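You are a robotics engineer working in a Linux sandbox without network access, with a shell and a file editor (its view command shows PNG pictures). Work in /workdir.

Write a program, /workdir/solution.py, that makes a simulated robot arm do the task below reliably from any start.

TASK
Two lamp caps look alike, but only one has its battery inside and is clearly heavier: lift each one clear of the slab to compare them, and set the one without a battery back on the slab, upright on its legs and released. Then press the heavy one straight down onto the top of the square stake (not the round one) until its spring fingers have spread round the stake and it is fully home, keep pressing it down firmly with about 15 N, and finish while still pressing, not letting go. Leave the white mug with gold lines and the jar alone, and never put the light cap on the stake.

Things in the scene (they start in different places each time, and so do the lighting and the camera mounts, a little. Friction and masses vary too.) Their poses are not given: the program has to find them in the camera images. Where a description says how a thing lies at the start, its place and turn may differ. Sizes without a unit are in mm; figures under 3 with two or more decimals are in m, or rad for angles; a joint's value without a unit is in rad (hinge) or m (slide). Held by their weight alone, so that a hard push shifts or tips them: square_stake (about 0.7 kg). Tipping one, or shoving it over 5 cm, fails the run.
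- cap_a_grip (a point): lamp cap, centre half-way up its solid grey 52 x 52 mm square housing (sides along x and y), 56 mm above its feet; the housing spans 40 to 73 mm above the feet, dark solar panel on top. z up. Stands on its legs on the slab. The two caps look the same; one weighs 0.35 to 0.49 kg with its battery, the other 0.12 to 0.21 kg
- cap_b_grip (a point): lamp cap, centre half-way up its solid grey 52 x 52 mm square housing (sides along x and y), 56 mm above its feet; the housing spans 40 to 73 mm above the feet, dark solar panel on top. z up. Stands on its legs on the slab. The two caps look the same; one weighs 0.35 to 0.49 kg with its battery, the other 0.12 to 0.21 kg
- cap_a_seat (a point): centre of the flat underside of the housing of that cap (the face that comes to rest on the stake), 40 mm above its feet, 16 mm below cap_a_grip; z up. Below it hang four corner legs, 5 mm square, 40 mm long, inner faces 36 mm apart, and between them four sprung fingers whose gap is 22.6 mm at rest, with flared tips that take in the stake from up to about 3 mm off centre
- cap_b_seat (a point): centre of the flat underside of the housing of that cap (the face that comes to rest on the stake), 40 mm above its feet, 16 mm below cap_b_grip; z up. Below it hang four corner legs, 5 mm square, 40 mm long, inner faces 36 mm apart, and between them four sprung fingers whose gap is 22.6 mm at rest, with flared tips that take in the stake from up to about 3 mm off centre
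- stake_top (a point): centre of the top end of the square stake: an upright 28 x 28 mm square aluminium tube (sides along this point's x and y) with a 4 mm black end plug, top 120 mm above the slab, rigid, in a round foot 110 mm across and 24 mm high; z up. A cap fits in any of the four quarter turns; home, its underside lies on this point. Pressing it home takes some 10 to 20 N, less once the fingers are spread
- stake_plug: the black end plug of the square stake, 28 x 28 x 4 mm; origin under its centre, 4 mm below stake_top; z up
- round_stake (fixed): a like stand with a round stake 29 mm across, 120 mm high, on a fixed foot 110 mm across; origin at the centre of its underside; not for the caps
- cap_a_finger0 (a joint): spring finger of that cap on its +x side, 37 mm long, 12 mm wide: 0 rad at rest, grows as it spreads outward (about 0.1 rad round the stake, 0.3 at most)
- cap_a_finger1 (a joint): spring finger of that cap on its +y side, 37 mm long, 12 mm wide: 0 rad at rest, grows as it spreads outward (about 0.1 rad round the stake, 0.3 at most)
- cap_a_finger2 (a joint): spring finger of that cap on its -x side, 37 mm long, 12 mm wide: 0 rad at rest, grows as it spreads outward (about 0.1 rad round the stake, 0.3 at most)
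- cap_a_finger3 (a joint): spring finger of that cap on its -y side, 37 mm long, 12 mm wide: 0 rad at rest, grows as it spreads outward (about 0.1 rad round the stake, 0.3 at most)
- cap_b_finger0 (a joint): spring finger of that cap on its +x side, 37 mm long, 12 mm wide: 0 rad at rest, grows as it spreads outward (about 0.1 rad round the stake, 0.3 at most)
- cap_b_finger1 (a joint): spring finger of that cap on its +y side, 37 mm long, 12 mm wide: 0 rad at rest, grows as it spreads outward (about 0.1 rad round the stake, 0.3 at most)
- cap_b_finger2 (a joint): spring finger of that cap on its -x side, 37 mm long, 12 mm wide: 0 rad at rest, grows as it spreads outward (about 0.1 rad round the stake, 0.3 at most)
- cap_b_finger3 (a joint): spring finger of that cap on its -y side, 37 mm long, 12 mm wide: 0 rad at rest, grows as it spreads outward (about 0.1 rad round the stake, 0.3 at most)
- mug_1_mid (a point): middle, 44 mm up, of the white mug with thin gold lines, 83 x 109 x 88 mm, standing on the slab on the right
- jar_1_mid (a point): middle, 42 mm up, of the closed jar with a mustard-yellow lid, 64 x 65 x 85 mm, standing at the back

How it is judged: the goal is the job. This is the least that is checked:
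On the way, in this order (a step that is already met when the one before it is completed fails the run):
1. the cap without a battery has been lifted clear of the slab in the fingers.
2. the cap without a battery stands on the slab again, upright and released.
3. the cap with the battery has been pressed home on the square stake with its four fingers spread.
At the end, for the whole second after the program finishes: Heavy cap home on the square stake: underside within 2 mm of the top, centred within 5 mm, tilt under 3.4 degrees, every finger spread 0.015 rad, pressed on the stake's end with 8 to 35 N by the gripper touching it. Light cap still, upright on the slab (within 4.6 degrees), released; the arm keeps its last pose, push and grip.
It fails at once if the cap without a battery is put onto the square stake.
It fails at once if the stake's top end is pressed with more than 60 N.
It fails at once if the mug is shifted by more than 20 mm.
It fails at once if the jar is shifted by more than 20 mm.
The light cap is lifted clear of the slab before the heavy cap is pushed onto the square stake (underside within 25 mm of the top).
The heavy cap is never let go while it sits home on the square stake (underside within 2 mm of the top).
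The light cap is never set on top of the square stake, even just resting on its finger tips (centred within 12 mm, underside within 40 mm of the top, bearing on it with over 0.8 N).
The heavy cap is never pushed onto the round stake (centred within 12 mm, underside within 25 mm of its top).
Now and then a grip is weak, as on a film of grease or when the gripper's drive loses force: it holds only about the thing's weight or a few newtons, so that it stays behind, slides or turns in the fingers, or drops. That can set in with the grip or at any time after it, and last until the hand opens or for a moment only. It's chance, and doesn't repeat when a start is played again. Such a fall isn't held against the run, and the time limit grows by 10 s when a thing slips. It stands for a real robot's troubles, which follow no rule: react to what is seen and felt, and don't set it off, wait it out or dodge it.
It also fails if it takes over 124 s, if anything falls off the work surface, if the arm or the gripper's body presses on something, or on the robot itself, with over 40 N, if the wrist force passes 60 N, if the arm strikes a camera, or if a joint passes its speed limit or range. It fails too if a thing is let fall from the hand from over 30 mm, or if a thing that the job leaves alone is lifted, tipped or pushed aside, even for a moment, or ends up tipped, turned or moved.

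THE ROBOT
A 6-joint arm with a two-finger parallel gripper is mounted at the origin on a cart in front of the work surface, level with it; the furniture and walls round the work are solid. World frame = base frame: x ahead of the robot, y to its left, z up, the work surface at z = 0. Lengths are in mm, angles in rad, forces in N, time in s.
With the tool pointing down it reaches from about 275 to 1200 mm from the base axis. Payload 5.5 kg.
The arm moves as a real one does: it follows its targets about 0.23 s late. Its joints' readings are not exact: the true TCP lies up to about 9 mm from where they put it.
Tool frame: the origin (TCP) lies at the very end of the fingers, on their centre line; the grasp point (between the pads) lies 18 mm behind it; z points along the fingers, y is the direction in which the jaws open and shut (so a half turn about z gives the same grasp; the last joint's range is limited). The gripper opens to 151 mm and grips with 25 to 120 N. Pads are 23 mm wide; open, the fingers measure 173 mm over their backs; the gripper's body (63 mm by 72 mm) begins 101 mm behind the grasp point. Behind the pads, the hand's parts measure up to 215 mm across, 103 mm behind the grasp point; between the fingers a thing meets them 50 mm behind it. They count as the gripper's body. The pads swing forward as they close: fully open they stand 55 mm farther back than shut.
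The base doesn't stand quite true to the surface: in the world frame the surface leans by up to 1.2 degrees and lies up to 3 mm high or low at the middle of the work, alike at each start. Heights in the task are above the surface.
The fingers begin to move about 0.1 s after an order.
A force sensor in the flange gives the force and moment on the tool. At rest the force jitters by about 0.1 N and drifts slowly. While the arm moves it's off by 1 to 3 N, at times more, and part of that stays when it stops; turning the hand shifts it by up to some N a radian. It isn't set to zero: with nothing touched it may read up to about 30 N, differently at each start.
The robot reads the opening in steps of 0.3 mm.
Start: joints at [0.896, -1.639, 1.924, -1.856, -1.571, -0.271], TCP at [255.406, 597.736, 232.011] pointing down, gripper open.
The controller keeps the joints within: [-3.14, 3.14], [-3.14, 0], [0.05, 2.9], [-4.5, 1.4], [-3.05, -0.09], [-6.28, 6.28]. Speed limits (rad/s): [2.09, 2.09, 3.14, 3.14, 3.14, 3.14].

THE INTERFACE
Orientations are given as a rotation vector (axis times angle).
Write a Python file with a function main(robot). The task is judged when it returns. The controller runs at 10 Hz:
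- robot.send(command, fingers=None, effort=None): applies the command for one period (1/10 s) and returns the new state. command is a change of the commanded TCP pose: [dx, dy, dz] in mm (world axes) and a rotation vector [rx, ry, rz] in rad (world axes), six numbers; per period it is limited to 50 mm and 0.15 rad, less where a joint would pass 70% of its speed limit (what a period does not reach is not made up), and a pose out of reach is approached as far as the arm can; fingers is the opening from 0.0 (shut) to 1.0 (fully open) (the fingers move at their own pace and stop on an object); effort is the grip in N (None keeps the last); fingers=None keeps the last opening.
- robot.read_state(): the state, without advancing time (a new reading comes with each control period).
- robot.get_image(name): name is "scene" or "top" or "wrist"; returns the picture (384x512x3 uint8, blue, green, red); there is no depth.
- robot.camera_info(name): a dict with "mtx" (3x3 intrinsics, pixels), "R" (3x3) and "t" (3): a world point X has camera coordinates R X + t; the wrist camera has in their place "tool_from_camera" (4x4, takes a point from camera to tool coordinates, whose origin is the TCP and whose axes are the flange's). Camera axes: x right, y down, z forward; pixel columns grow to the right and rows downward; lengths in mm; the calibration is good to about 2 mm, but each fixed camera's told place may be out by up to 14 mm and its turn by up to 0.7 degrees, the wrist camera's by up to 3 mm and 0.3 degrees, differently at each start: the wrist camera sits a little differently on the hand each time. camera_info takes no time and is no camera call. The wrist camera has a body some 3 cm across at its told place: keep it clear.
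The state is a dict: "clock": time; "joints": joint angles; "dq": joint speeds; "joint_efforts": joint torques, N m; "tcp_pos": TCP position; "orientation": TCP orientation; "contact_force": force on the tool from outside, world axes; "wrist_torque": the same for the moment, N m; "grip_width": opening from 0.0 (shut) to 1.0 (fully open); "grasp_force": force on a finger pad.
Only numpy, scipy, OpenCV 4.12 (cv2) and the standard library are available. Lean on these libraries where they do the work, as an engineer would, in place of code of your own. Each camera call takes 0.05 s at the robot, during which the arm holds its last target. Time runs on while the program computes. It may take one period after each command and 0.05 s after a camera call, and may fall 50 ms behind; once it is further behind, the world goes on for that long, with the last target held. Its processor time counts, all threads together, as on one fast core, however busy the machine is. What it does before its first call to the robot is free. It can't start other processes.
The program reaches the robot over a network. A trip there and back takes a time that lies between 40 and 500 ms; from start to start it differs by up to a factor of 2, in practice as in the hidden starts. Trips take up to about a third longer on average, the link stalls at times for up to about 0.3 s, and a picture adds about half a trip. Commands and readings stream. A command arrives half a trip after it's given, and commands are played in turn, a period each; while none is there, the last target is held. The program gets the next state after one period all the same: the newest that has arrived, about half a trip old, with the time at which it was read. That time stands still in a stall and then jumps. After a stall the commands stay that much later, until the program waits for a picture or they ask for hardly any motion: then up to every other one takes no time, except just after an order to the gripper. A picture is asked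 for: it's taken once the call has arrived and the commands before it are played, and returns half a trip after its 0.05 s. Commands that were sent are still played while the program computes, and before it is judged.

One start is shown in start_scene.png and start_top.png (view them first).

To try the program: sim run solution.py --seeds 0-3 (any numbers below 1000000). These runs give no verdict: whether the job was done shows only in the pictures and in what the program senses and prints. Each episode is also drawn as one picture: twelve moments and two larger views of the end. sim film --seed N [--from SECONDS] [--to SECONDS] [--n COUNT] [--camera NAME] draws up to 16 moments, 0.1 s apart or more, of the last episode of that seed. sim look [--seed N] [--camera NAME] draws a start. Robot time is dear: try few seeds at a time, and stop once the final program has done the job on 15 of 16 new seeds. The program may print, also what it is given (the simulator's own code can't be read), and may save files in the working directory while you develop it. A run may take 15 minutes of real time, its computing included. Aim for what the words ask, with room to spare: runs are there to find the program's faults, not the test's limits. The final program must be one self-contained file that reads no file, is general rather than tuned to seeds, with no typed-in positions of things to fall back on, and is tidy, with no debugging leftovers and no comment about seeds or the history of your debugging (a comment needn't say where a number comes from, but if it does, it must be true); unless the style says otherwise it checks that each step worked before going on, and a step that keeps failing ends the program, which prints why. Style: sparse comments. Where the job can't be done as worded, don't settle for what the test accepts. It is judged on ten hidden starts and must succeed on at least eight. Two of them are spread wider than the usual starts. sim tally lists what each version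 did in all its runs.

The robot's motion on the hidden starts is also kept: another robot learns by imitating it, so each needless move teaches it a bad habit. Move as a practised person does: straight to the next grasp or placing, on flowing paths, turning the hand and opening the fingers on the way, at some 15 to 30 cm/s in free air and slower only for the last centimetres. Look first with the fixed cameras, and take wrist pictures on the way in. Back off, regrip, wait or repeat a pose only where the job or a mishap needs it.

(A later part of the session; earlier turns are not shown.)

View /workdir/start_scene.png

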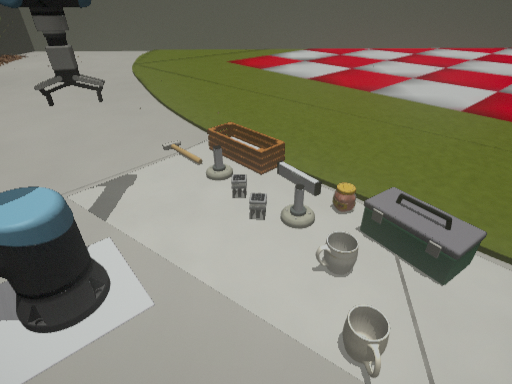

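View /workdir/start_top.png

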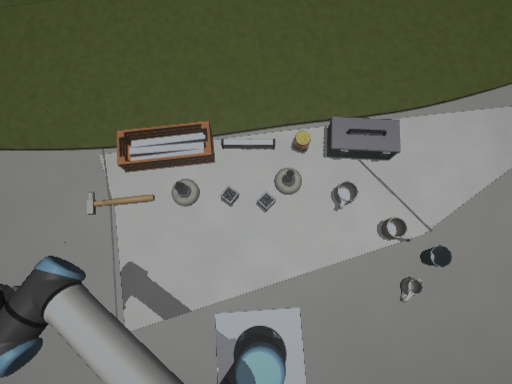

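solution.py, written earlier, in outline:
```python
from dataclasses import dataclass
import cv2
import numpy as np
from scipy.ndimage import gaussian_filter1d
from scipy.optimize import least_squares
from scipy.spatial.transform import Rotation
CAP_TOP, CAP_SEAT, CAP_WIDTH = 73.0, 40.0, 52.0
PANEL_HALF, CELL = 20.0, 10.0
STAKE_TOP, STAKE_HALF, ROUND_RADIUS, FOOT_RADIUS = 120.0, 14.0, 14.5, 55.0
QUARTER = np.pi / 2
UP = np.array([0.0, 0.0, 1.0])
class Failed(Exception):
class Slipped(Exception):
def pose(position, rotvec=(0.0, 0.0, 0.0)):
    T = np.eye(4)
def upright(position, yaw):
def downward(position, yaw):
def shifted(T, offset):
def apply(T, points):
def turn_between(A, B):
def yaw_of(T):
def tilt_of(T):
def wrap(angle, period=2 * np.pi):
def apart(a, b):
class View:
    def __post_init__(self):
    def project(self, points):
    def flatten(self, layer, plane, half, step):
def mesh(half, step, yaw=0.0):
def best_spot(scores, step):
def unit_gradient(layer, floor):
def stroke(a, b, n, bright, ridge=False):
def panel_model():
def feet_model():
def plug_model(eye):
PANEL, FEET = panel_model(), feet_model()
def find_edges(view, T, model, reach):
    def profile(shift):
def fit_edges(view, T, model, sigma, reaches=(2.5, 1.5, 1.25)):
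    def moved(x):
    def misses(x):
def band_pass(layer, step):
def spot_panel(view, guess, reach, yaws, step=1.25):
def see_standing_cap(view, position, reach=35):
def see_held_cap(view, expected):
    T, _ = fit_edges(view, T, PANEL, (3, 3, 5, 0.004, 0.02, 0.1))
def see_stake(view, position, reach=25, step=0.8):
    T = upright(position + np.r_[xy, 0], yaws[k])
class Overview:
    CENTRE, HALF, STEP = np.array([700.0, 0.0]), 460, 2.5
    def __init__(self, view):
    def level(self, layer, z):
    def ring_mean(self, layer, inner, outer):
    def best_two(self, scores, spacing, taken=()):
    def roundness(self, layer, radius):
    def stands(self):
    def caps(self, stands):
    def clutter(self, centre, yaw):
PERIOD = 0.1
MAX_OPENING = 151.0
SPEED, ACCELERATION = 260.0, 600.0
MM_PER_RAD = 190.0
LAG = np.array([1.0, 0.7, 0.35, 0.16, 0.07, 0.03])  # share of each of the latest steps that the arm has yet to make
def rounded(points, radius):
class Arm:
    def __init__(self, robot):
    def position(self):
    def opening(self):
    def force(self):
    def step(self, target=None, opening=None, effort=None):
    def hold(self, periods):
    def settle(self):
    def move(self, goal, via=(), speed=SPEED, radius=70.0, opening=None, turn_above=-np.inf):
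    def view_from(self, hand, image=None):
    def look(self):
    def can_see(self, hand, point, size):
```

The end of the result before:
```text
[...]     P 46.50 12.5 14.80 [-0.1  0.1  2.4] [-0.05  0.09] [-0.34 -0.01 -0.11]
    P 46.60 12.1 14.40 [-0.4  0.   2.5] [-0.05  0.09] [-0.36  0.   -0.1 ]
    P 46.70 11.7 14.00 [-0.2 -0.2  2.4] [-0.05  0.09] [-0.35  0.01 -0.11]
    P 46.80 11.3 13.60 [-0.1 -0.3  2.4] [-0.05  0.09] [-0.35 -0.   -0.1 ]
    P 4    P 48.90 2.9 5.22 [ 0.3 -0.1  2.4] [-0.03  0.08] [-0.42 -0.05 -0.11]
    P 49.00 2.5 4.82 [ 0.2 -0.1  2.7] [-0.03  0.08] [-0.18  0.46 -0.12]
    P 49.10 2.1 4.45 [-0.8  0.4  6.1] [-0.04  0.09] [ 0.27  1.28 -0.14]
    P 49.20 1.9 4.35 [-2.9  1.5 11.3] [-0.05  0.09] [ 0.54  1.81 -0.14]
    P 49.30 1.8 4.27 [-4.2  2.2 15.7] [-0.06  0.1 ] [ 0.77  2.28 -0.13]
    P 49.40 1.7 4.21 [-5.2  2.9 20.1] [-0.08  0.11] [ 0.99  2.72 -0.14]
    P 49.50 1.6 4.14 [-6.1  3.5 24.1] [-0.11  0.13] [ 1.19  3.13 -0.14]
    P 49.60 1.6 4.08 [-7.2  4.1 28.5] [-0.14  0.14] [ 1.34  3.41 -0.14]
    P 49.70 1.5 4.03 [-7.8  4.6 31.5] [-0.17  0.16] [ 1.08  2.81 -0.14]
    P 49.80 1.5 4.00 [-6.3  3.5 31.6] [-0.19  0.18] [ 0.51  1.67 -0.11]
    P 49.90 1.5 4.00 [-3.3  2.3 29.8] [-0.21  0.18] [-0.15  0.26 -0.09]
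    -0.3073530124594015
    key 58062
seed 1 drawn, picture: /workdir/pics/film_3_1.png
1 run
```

```bash
cd /workdir; cat > lg.py <<'E'
import pickle,sys,numpy as np
from solution import *
np.set_printoptions(precision=1,suppress=True,linewidth=200)
D=pickle.load(open('d/r_%s.pkl'%sys.argv[1],'rb'));a,b=float(sys.argv[2]),float(sys.argv[3]);k=int(sys.argv[4]) if len(sys.argv)>4 else 1
P={p[3]:p[0] for p in D['pics']}
for i,l in enumerate(D['log']):
    if a<=l['clock']<=b:
        if i in P: print('PIC',P[i])
        if i%k==0 or l['f'] is not None: print('%.1f'%l['clock'],l['cmd'][:3],l['tcp_pos'],'%.0f'%np.degrees(yaw_of(pose(0,l['orientation']))),l['contact_force'],'%.1f %.0f'%(l['grip_width']*151,l['grasp_force']),'%.2f'%l['joint_efforts'][3],'' if l['f'] is None else 'F%.2f'%l['f'])
E
cat > cl.py <<'E'
import pickle,sys,numpy as np
import solution
from solution import *
np.set_printoptions(precision=2,suppress=True,linewidth=200)
L=[]
for key in sys.argv[1:]:
  D=pickle.load(open('d/r_%s.pkl'%key,'rb'));print('==',key)
  for name,im,K,C,a,out in D['calls']:
    v=View(im,K,C);out=getattr(solution,name)(v,*a);T=out[0] if name=='see_stake' else out
    print(name,None if T is None else (T[:3,3],np.degrees(Rotation.from_matrix(T[:3,:3]).as_euler('xyz'))),np.array(out[1:]) if name=='see_stake' else '')
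    im=(255*(im/255.)**.7).astype(np.uint8);c=v.project((a[0] if a[0].ndim==1 else a[0][:3,3])+(0 if name=='see_stake' else 73*UP));S=3
    im=cv2.resize(im,None,fx=S,fy=S,interpolation=cv2.INTER_CUBIC)
    if T is not None:
        M=plug_model(np.zeros(3)) if name=='see_stake' else np.vstack([PANEL,FEET])
        for p in v.project(apply(T,M[:,:3])): cv2.circle(im,tuple(int(round(x)) for x in (p+.5)*S-.5),1,(0,0,255),-1)
    L.append(cv2.getRectSubPix(im,(320,320),tuple(float(x) for x in (c-[0,8])*S)))
while len(L)%6:L.append(L[0]*0)
cv2.imwrite('m.png',np.vstack([np.hstack(L[i:i+6]) for i in range(0,len(L),6)]))
E
python3 lg.py 58062 0 35 2; python3 cl.py 58062
```

View /workdir/pics/film_3_1.png

View /workdir/m.png

```text
PIC top
0.5 [ 1.1 -2.7 -0.3] [255.4 597.7 232. ] 67 [  2.6 -16.7  -7.8] 151.1 0 -4.52 F0.56
0.7 [  5.2 -13.2  -1.6] [255.4 597.7 232. ] 67 [  2.7 -16.8  -7.7] 151.1 0 -4.52 
0.9 [  8.9 -22.8  -2.8] [255.8 596.7 231.9] 67 [  2.1 -15.8  -7.7] 140.9 0 -4.49 
1.1 [  9.1 -23.3  -2.8] [260.  586.2 230.7] 66 [  1.9 -15.5  -7.7] 109.8 0 -4.43 
1.3 [  9.1 -23.3  -2.8] [271.5 558.  227.4] 65 [  2.9 -16.1  -7.1] 83.9 0 -4.42 
1.5 [  9.1 -23.3  -2.8] [288.3 516.3 222.5] 63 [  2.  -15.9  -7.4] 83.9 0 -4.46 
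1.7 [  8.  -20.5  -2.5] [306.4 470.7 217. ] 62 [  2.1 -16.2  -8. ] 83.9 0 -4.49 
1.9 [  5.6 -14.2  -1.7] [324.7 424.2 211.4] 60 [  3.1 -16.5  -8.2] 83.9 0 -4.48 
2.1 [ 3.1 -7.9 -1. ] [342.5 378.7 205.8] 58 [  1.1 -16.1  -8. ] 83.9 0 -4.55 
2.3 [ 0.6 -1.6 -0.2] [357.2 340.4 201. ] 56 [  2.2 -17.7  -7.5] 83.9 0 -4.53 
PIC wrist
2.9 [ 0.9 -1.2 -2.6] [374.6 293.6 195.1] 54 [  1.2 -17.3  -7.6] 83.9 0 -4.50 F0.56
3.0 [ 2.6 -3.2 -7.8] [374.8 293.  195.1] 54 [  1.6 -17.2  -7.8] 83.9 0 -4.50 
3.2 [  3.3  -4.2 -20. ] [375.  292.6 195. ] 54 [  1.5 -16.8  -7.5] 83.9 0 -4.60 
3.4 [  0.9  -1.1 -23.2] [376.7 290.7 190.6] 54 [  1.5 -17.3  -6.2] 83.9 0 -4.89 
3.6 [  0.    0.  -16.1] [381.8 284.9 171. ] 55 [  2.4 -17.4  -7.4] 83.9 0 -5.03 
3.8 [ 0.  0. -9.] [387.1 278.9 132.2] 56 [  1.9 -17.1  -7.7] 83.9 0 -4.55 
4.0 [ 0.   0.  -1.8] [388.9 276.3  91.4] 57 [  2.1 -16.7  -8.2] 83.9 0 -4.24 
4.2 [0. 0. 0.] [388.9 275.6  61.2] 57 [  2.1 -17.2  -8.3] 83.9 0 -4.12 
4.3 [0. 0. 0.] [388.8 275.5  51.3] 57 [  2.  -17.3  -8.2] 83.9 0 -4.06 F0.00
4.4 [0. 0. 0.] [388.6 275.4  44.6] 57 [  2.1 -17.5  -7.9] 83.9 0 -4.13 
4.6 [0. 0. 0.] [388.5 275.4  39.4] 57 [  2.1 -17.4  -7.4] 83.9 0 -4.37 
4.8 [0. 0. 0.] [388.6 275.3  38.4] 57 [  6.1 -21.7  -4.4] 55.1 1 -2.96 
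5.0 [0.  0.  2.9] [389.5 275.6  38.9] 57 [  1.5 -16.9   3.4] 50.3 82 -3.26 
5.2 [0.  0.  8.8] [389.5 275.7  38.9] 57 [  1.  -17.    3.9] 50.3 82 -3.34 
5.4 [0.  0.  5.2] [388.9 275.5  39.2] 57 [  2.5 -17.5 -11.9] 50.0 83 -4.34 
5.6 [0. 0. 0.] [388.1 275.3  47.9] 57 [  2.4 -17.2 -12.7] 50.0 84 -4.85 
PIC wrist
6.3 [0. 0. 0.] [388.2 275.3  72.6] 57 [  1.6 -17.3 -12.4] 50.0 84 -5.01 
6.5 [0. 0. 0.] [388.2 275.3  72.7] 57 [  1.9 -17.1 -12.2] 50.0 84 -4.99 
6.8 [0. 0. 0.] [388.2 275.3  72.7] 57 [  1.9 -17.  -12.2] 50.0 84 -4.99 
7.0 [ 0.   0.  -7.8] [388.2 275.3  72.7] 57 [  1.9 -17.  -12.3] 50.0 84 -4.98 
7.2 [ 0.   0.  -8.1] [388.2 275.3  72.7] 57 [  1.8 -17.1 -11.9] 50.0 84 -5.09 
7.3 [ 0.   0.  -1.7] [388.4 275.3  68.5] 57 [  1.6 -17.7 -11.2] 50.0 84 -5.24 
7.5 [ 0.   0.  -0.3] [388.4 275.3  55.7] 57 [  1.9 -17.7 -11.9] 50.0 84 -4.92 
7.8 [ 0.   0.  -0.3] [388.1 275.3  44. ] 57 [  2.  -17.9 -11.6] 50.0 84 -4.75 
8.0 [ 0.   0.  -0.3] [388.1 275.3  39.5] 57 [  2.4 -17.5 -11.7] 50.0 84 -4.90 
8.2 [0. 0. 0.] [389.  275.5  38.9] 57 [ -1.8 -18.1   6.8] 50.0 85 -4.43 F0.56
8.3 [0. 0. 0.] [389.6 275.7  38.8] 57 [ -4.5 -18.8  17. ] 50.0 86 -4.31 
PIC wrist
9.0 [0. 0. 3.] [388.6 275.4  37. ] 57 [  1.8 -17.1  -7.6] 83.9 0 -4.49 F0.56
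9.1 [0.  0.  8.6] [388.6 275.4  37. ] 57 [  1.7 -17.2  -7.5] 83.9 0 -4.50 
9.3 [ 0.   0.  20.3] [388.6 275.4  37. ] 57 [  1.9 -17.1  -7.6] 83.9 0 -4.36 
9.5 [ 2.2 -7.9 23.9] [388.4 275.3  41.6] 57 [  2.  -17.   -9.2] 83.9 0 -3.99 
9.7 [  6.3 -22.8   8.5] [388.7 275.4  62.2] 57 [  2.  -17.7  -9. ] 83.9 0 -3.98 
9.9 [  6.8 -24.4   0. ] [390.5 272.  101.4] 58 [  2.2 -16.4  -7.7] 83.9 0 -4.59 
10.1 [  6.8 -24.4   0. ] [397.3 249.7 139.2] 59 [  2.5 -15.6  -6.2] 83.9 0 -5.10 
10.3 [  6.8 -24.4   0. ] [408.6 208.8 155.5] 61 [  3. -17.  -6.] 83.9 0 -4.83 
10.5 [  6.7 -24.2   0. ] [421.5 161.7 159.2] 63 [  2.7 -16.8  -7.3] 83.9 0 -4.64 
10.7 [  5.  -18.2   0. ] [434.9 113.4 159.9] 65 [  2.2 -17.2  -7.6] 83.9 0 -4.63 
10.9 [  3.2 -11.6   0. ] [448.3  64.9 160. ] 67 [  2.3 -16.   -7.2] 83.9 0 -4.53 
11.1 [ 1.3 -4.8  0. ] [460.5  20.  160.1] 69 [  1.8 -16.9  -7.2] 83.9 0 -4.42 
PIC wrist
11.8 [-0.1 -0.1 -2.6] [478.2 -48.3 160. ] 72 [  3.4 -16.3  -7.9] 83.9 0 -4.43 F0.56
12.0 [ -0.3  -0.6 -12.8] [478.5 -49.4 160. ] 72 [  3.3 -16.6  -7.8] 83.9 0 -4.46 
12.2 [ -0.5  -0.9 -20.3] [478.6 -49.6 159.2] 72 [  3.4 -16.3  -7.4] 83.9 0 -4.70 
12.4 [ -0.3  -0.6 -14.1] [478.6 -50.3 148.9] 71 [  2.9 -16.6  -7. ] 83.9 0 -4.92 
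12.6 [-0.2 -0.4 -7.8] [478.3 -51.7 121.9] 70 [  3.2 -16.3  -6.7] 83.9 0 -4.63 
12.8 [-0.  -0.1 -1.6] [477.4 -53.2  88.4] 70 [  2.5 -17.3  -7.4] 83.9 0 -4.27 
13.0 [0. 0. 0.] [476.4 -54.2  62.4] 69 [  3.1 -16.4  -7.6] 83.9 0 -4.14 
13.1 [0. 0. 0.] [476.1 -54.6  53.7] 69 [  3.  -16.6  -8. ] 83.9 0 -4.13 F0.00
13.2 [0. 0. 0.] [475.8 -54.7  48.3] 69 [  2.4 -16.7  -7.9] 83.9 0 -4.16 
13.4 [0. 0. 0.] [475.7 -55.   43.3] 69 [  3.4 -16.5  -7.4] 83.9 0 -4.36 
13.6 [0. 0. 0.] [475.8 -55.   42.4] 69 [  2.8 -16.5  -6.5] 55.1 0 -3.52 
13.8 [0.  0.  2.9] [476.5 -55.4  42.9] 69 [  2.5 -15.9   2.5] 50.3 82 -3.43 
14.0 [0.  0.  8.8] [475.9 -55.1  42.4] 69 [  3.3 -16.6  -7.2] 52.0 8 -4.06 
14.2 [ 0.   0.  -7.7] [475.6 -55.   43.1] 69 [  3.5 -16.7  -8.5] 52.0 7 -4.09 
14.4 [ 0.   0.  -1.8] [475.7 -55.   52.2] 69 [  2.4 -16.4  -8. ] 52.0 6 -4.97 
14.6 [0. 0. 0.] [476.  -55.2  55.6] 69 [  2.2 -16.3  -6.7] 51.7 8 -4.83 
14.8 [0. 0. 0.] [475.9 -55.1  48.6] 69 [  3.5 -16.7  -7.1] 51.7 9 -3.87 
15.0 [0. 0. 0.] [475.8 -55.1  45.2] 69 [  3.4 -16.9  -6.8] 52.0 8 -4.00 
15.2 [0. 0. 0.] [475.9 -55.1  44.5] 69 [  3.2 -17.1  -6.7] 52.0 8 -4.09 
15.3 [0. 0. 0.] [475.9 -55.1  44.4] 69 [  3.2 -16.9  -6.8] 52.0 8 -4.10 F0.56
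15.4 [0. 0. 0.] [475.9 -55.1  44.3] 69 [  3.4 -17.2  -6.7] 52.0 8 -4.10 
15.6 [0.  0.  2.6] [475.9 -55.1  44.3] 69 [  3.4 -17.   -7. ] 52.0 8 -4.12 F0.56
15.8 [ 0.   0.  12.8] [475.7 -55.   44.2] 69 [  2.9 -16.7  -7.4] 81.0 0 -4.46 
16.0 [ 0.   0.  19.8] [475.6 -55.   45. ] 69 [  2.7 -16.8  -7.9] 83.9 0 -4.12 
16.2 [ 0.   0.  13.8] [475.6 -55.   55.1] 69 [  2.7 -15.8  -8.5] 83.9 0 -3.97 
16.4 [0.  0.  7.7] [476.  -55.2  81.6] 69 [  2.7 -16.7  -8.4] 83.9 0 -4.41 
16.6 [0.  0.  1.5] [476.4 -55.4 114.5] 69 [  2.4 -16.7  -8. ] 83.9 0 -4.73 
PIC wrist
17.2 [-0.1  0.  -2.6] [475.8 -55.1 158.9] 69 [  3.1 -16.2  -7.9] 83.9 0 -4.53 F0.56
17.3 [-0.2  0.1 -7.8] [475.8 -55.1 159.5] 69 [  2.8 -16.4  -7.6] 83.9 0 -4.45 
17.5 [ -0.5   0.2 -18.1] [475.7 -55.  159.9] 69 [  3.  -16.4  -7.8] 83.9 0 -4.56 
17.7 [ -0.5   0.2 -17.1] [475.8 -55.1 155.8] 69 [  2.8 -16.7  -6.9] 83.9 0 -4.83 
17.9 [ -0.3   0.1 -10.9] [475.6 -55.  138.4] 69 [  3.8 -16.6  -6.4] 83.9 0 -4.87 
18.1 [-0.1  0.1 -4.6] [474.8 -54.6 104.7] 69 [  3.4 -15.8  -6.9] 83.9 0 -4.42 
18.3 [0. 0. 0.] [473.7 -54.1  74.2] 69 [  3.5 -16.1  -7.9] 83.9 0 -4.19 
18.5 [0. 0. 0.] [472.9 -53.7  54. ] 69 [  2.9 -16.7  -7.7] 83.9 0 -4.14 F0.00
18.7 [0. 0. 0.] [472.5 -53.4  45.2] 69 [  3.3 -17.   -7.9] 83.9 0 -4.29 
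18.9 [0. 0. 0.] [472.5 -53.4  43.1] 69 [  3.  -16.9  -7.8] 71.2 0 -4.43 
19.1 [0. 0. 0.] [473.2 -53.8  43.4] 69 [  2.8 -16.5   1.8] 50.3 82 -3.41 
19.3 [0. 0. 8.] [473.3 -53.8  43.4] 69 [  1.9 -16.1   3.4] 50.3 82 -3.61 
19.5 [0.  0.  8.3] [473.2 -53.8  43.4] 69 [  3.1 -16.3   0.6] 50.3 82 -3.33 
19.7 [0.  0.  1.7] [472.2 -53.3  46.8] 69 [  2.2 -17.   -9.7] 50.0 83 -4.40 
PIC wrist
20.4 [0. 0. 0.] [472.4 -53.4  77.1] 69 [  3.4 -16.6  -9.7] 50.0 83 -4.66 
20.6 [0. 0. 0.] [472.3 -53.4  77.4] 69 [  3.  -16.8  -9.8] 50.0 83 -4.66 
20.8 [0. 0. 0.] [472.3 -53.4  77.5] 69 [  3.1 -17.1  -9.8] 50.0 83 -4.66 
21.0 [ 0.   0.  -2.8] [472.3 -53.4  77.5] 69 [  3.  -16.8  -9.7] 50.0 83 -4.66 
21.2 [ 0.   0.  -8.7] [472.3 -53.4  77.5] 69 [  3.1 -17.   -9.7] 50.0 83 -4.66 
21.4 [ 0.  0. -5.] [472.4 -53.4  76.6] 69 [  3. -17.  -9.] 50.0 83 -4.96 
21.6 [ 0.   0.  -0.3] [472.5 -53.5  67.5] 69 [  3.  -16.9  -9.1] 50.0 83 -4.80 
21.8 [ 0.   0.  -0.3] [472.4 -53.4  53.7] 69 [  3.3 -16.5  -9.8] 50.0 83 -4.43 
22.0 [ 0.   0.  -0.3] [472.3 -53.3  45.8] 69 [  2.7 -16.9  -9.9] 50.0 83 -4.52 
22.2 [ 0.   0.  -0.3] [472.4 -53.4  43.5] 69 [  1.3 -15.5  -1.7] 50.0 83 -4.45 
22.3 [0. 0. 0.] [472.8 -53.6  43.4] 69 [  0.1 -15.2   4.8] 50.0 84 -4.33 F0.56
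22.4 [0. 0. 0.] [473.1 -53.8  43.3] 69 [ -1.3 -14.7  10.3] 50.0 85 -4.31 
PIC wrist
23.1 [0.  0.  2.9] [472.5 -53.4  41.5] 69 [  3.3 -16.4  -7.5] 83.9 0 -4.46 F0.56
23.3 [ 0.   0.  14.2] [472.5 -53.4  41.5] 69 [  3.  -16.3  -7.4] 83.9 0 -4.46 
23.5 [-0.5  2.  24.5] [472.4 -53.4  42.7] 69 [  3.  -16.6  -8.1] 83.9 0 -4.08 
23.7 [-4.6 17.8 16.7] [472.4 -53.4  54.5] 69 [  3.1 -16.3  -9.2] 83.9 0 -3.93 
23.9 [-6.3 24.3  1.2] [472.7 -52.9  84.5] 69 [  3.3 -16.6  -8.9] 83.9 0 -4.12 
24.1 [-6.3 24.3  0. ] [470.3 -40.9 125.1] 69 [  3.1 -18.1  -7.3] 83.9 0 -4.75 
24.3 [-6.3 24.3  0. ] [461.8  -6.2 150.9] 67 [  3.7 -18.1  -6.8] 83.9 0 -4.88 
24.5 [-6.3 24.3  0. ] [449.9  39.6 158.3] 66 [  3.9 -17.   -7.6] 83.9 0 -4.67 
24.7 [-6.3 24.3 -0.3] [437.6  87.7 159.7] 64 [  3.1 -16.7  -7.9] 83.9 0 -4.60 
24.9 [ -5.2  20.  -13.8] [425.1 136.1 159.9] 63 [  2.7 -17.2  -8.1] 83.9 0 -4.58 
25.1 [ -0.9   3.6 -21.7] [412.6 184.6 159.9] 61 [  3.1 -16.8  -6.6] 83.9 0 -4.73 
25.3 [  0.    0.  -15.3] [400.8 231.3 152.3] 60 [  2.4 -16.6  -6.1] 83.9 0 -5.10 
25.5 [ 0.   0.  -8.5] [392.4 263.  123.1] 58 [  1.9 -16.7  -7.5] 83.9 0 -4.58 
25.7 [ 0.   0.  -2.1] [389.  273.8  86.5] 58 [  2.5 -17.2  -8.4] 83.9 0 -4.26 
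25.9 [0. 0. 0.] [387.9 276.   58.3] 58 [  2.1 -16.8  -8.5] 83.9 0 -4.11 
26.0 [0. 0. 0.] [387.7 276.3  48.9] 58 [  1.9 -17.1  -8.1] 83.9 0 -4.13 F0.00
26.1 [0. 0. 0.] [387.5 276.4  42.7] 58 [  2.5 -17.2  -7.9] 83.9 0 -4.17 
26.3 [0. 0. 0.] [387.4 276.5  37.6] 58 [  2.3 -17.3  -7.8] 83.9 0 -4.38 
26.5 [0. 0. 0.] [387.5 276.5  36.6] 58 [  7.5 -22.6  -4.3] 55.1 2 -2.94 
26.7 [0. 0. 3.] [388.4 276.8  37.1] 58 [  2.3 -16.7   2.6] 50.3 82 -3.13 
26.9 [ 0.  0. 15.] [388.4 276.8  37.1] 58 [  1.9 -17.    3. ] 50.3 82 -3.22 
27.1 [ 0.   0.  25.6] [387.6 276.5  37.6] 58 [  2.1 -17.6 -12.6] 50.3 83 -4.68 
27.3 [ 9.  -2.8 24. ] [386.9 276.3  48.8] 58 [  1.5 -17.5 -13.4] 50.3 83 -4.43 
27.5 [23.9 -7.5  6.3] [387.6 276.5  80.6] 58 [  1.6 -17.1 -12.9] 50.3 83 -4.78 
27.7 [22.3 -6.9 -0.7] [392.4 275.4 126.3] 58 [  0.8 -17.3 -10.7] 50.3 83 -5.80 
27.9 [15.4 -4.8 -0.5] [416.7 268.2 164.5] 58 [  0.7 -17.3 -10.5] 50.3 83 -5.92 
28.1 [ 8.6 -2.7 -0.3] [457.8 255.3 178.9] 58 [  2.7 -17.1 -11.1] 50.3 83 -5.12 
28.3 [ 1.8 -0.5 -0.1] [497.6 242.6 181. ] 58 [  2.8 -18.1 -11.7] 50.3 83 -4.76 
28.5 [0. 0. 0.] [526.7 233.2 180.5] 58 [  3.  -17.4 -11.7] 50.3 83 -4.72 
PIC wrist
29.2 [ 1.7 -8.1  0. ] [549.1 226.  179.7] 58 [  2.2 -16.9 -12.1] 50.3 83 -4.95 
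29.4 [  4.1 -18.9   0. ] [549.2 225.9 179.7] 58 [  2.1 -16.5 -11.9] 50.3 83 -4.97 
29.6 [  5.2 -24.4   0. ] [550.2 221.1 179.7] 58 [  2.4 -16.2 -12.1] 50.3 83 -4.98 
29.8 [  5.2 -24.4   0. ] [554.8 200.8 179.7] 58 [  1.4 -15.8 -12.1] 50.3 83 -5.01 
30.0 [  5.2 -24.4   0. ] [563.4 163.  179.7] 58 [  2.7 -16.4 -12.2] 50.3 83 -4.98 
30.2 [  5.2 -24.4   0. ] [573.3 118.  179.7] 58 [  1.1 -16.5 -12.5] 50.3 83 -4.98 
30.4 [  5.2 -24.4   0. ] [583.7  70.1 179.8] 58 [  2.1 -16.1 -12. ] 50.3 83 -4.97 
30.6 [  5.2 -24.4   0. ] [594.2  21.5 179.8] 58 [  2.8 -17.3 -11.6] 50.3 83 -4.97 
30.8 [  5.1 -24.    0. ] [604.7 -27.2 179.8] 58 [  1.3 -18.1 -10.8] 50.3 83 -4.96 
31.0 [  3.8 -17.8   0. ] [615.2 -75.9 179.9] 58 [  2.6 -18.  -12.3] 50.3 83 -4.93 
31.2 [  2.4 -11.3   0. ] [ 625.6 -124.5  180. ] 58 [  2.5 -16.8 -11.9] 50.3 83 -4.87 
31.4 [ 1.  -4.6  0. ] [ 634.9 -169.   180. ] 58 [  1.6 -17.4 -11.1] 50.3 83 -4.81 
31.6 [0. 0. 0.] [ 642.  -203.2  180. ] 58 [  2.5 -17.7 -12.5] 50.3 83 -4.79 
PIC wrist
32.3 [ 0.6 -0.1  0.1] [ 648.7 -236.9  179.8] 58 [  2.  -17.3 -11.8] 50.3 83 -4.92 
32.5 [ 2.9 -0.4  0.3] [ 648.8 -237.1  179.8] 58 [  1.8 -16.9 -11.8] 50.3 83 -4.91 
32.7 [ 4.5 -0.6  0.5] [ 649.  -237.1  179.9] 58 [  1.6 -17.2 -11.8] 50.3 83 -4.94 
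32.9 [ 3.1 -0.4  0.3] [ 651.5 -237.5  180.1] 61 [  2.1 -16.6 -11.5] 50.3 83 -4.94 
33.1 [ 1.7 -0.2  0.2] [ 657.6 -238.4  180.8] 70 [  2.3 -17.4 -12.4] 50.3 83 -4.93 
33.3 [ 0.3 -0.   0. ] [ 665.  -239.4  181.5] 81 [  4.2 -16.1 -11.7] 50.3 83 -4.89 
33.5 [0. 0. 0.] [ 670.4 -240.1  182.1] 89 [  3.7 -15.2 -12.1] 50.3 83 -4.90 
PIC wrist
34.2 [-2.6  7.3  0. ] [ 674.9 -240.7  182.5] 95 [  4.2 -14.9 -12.1] 50.3 83 -4.92 
34.4 [-3.7 10.5 -0. ] [ 674.9 -240.7  182.5] 95 [  4.4 -15.1 -12.2] 50.3 83 -4.89 
34.6 [-1.   2.7 -7. ] [ 673.6 -236.9  182.5] 95 [  4.9 -15.8 -11.9] 50.3 83 -4.80 
34.8 [ 0.   0.  -1.5] [ 668.5 -222.5  182.5] 95 [  4.6 -15.7 -11.3] 50.3 83 -5.00 
35.0 [-0.  -0.  -0.4] [ 662.9 -206.4  178. ] 95 [  4.3 -15.  -11.1] 50.3 83 -5.07 
== 58062
see_standing_cap (array([388.57, 275.39,   2.08]), array([  0.  ,  -0.  , -32.63])) 
see_held_cap (array([386.35, 275.59,  29.41]), array([-0.1 ,  0.5 , 57.45])) 
see_standing_cap (array([387.43, 276.5 ,   0.34]), array([  0.02,  -0.04, -32.47])) 
see_standing_cap (array([475.71, -55.03,   6.19]), array([ -0.01,  -0.  , -20.57])) 
see_standing_cap (array([472.47, -53.43,   6.63]), array([  0.  ,  -0.01, -20.5 ])) 
see_held_cap (array([470.05, -53.76,  34.07]), array([ 0.  ,  1.06, 69.56])) 
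see_standing_cap (array([471.19, -52.48,   6.17]), array([ -0.06,  -0.02, -20.52])) 
see_held_cap (array([545.06, 227.44, 143.95]), array([-0.01,  0.66, 57.54])) 
see_stake (array([565.17, 270.39, 122.08]), array([0., 0., 0.])) [0.22 0.46]
see_held_cap (array([ 646.42, -234.3 ,  143.9 ]), array([ 0.03,  0.65, 57.56])) 
see_stake (array([ 656.88, -197.93,  124.59]), array([-0.  ,  0.  ,  5.47])) [0.52 0.26]
see_held_cap (array([ 672.57, -241.73,  146.32]), array([ 0.07,  0.69, 94.79])) 
see_stake (array([ 657.89, -199.26,  125.18]), array([-0. , -0. ,  5.2])) [0.64 0.43]
see_held_cap (array([ 655.39, -197.86,   87.05]), array([ 0.09,  0.61, 95.17]))
```

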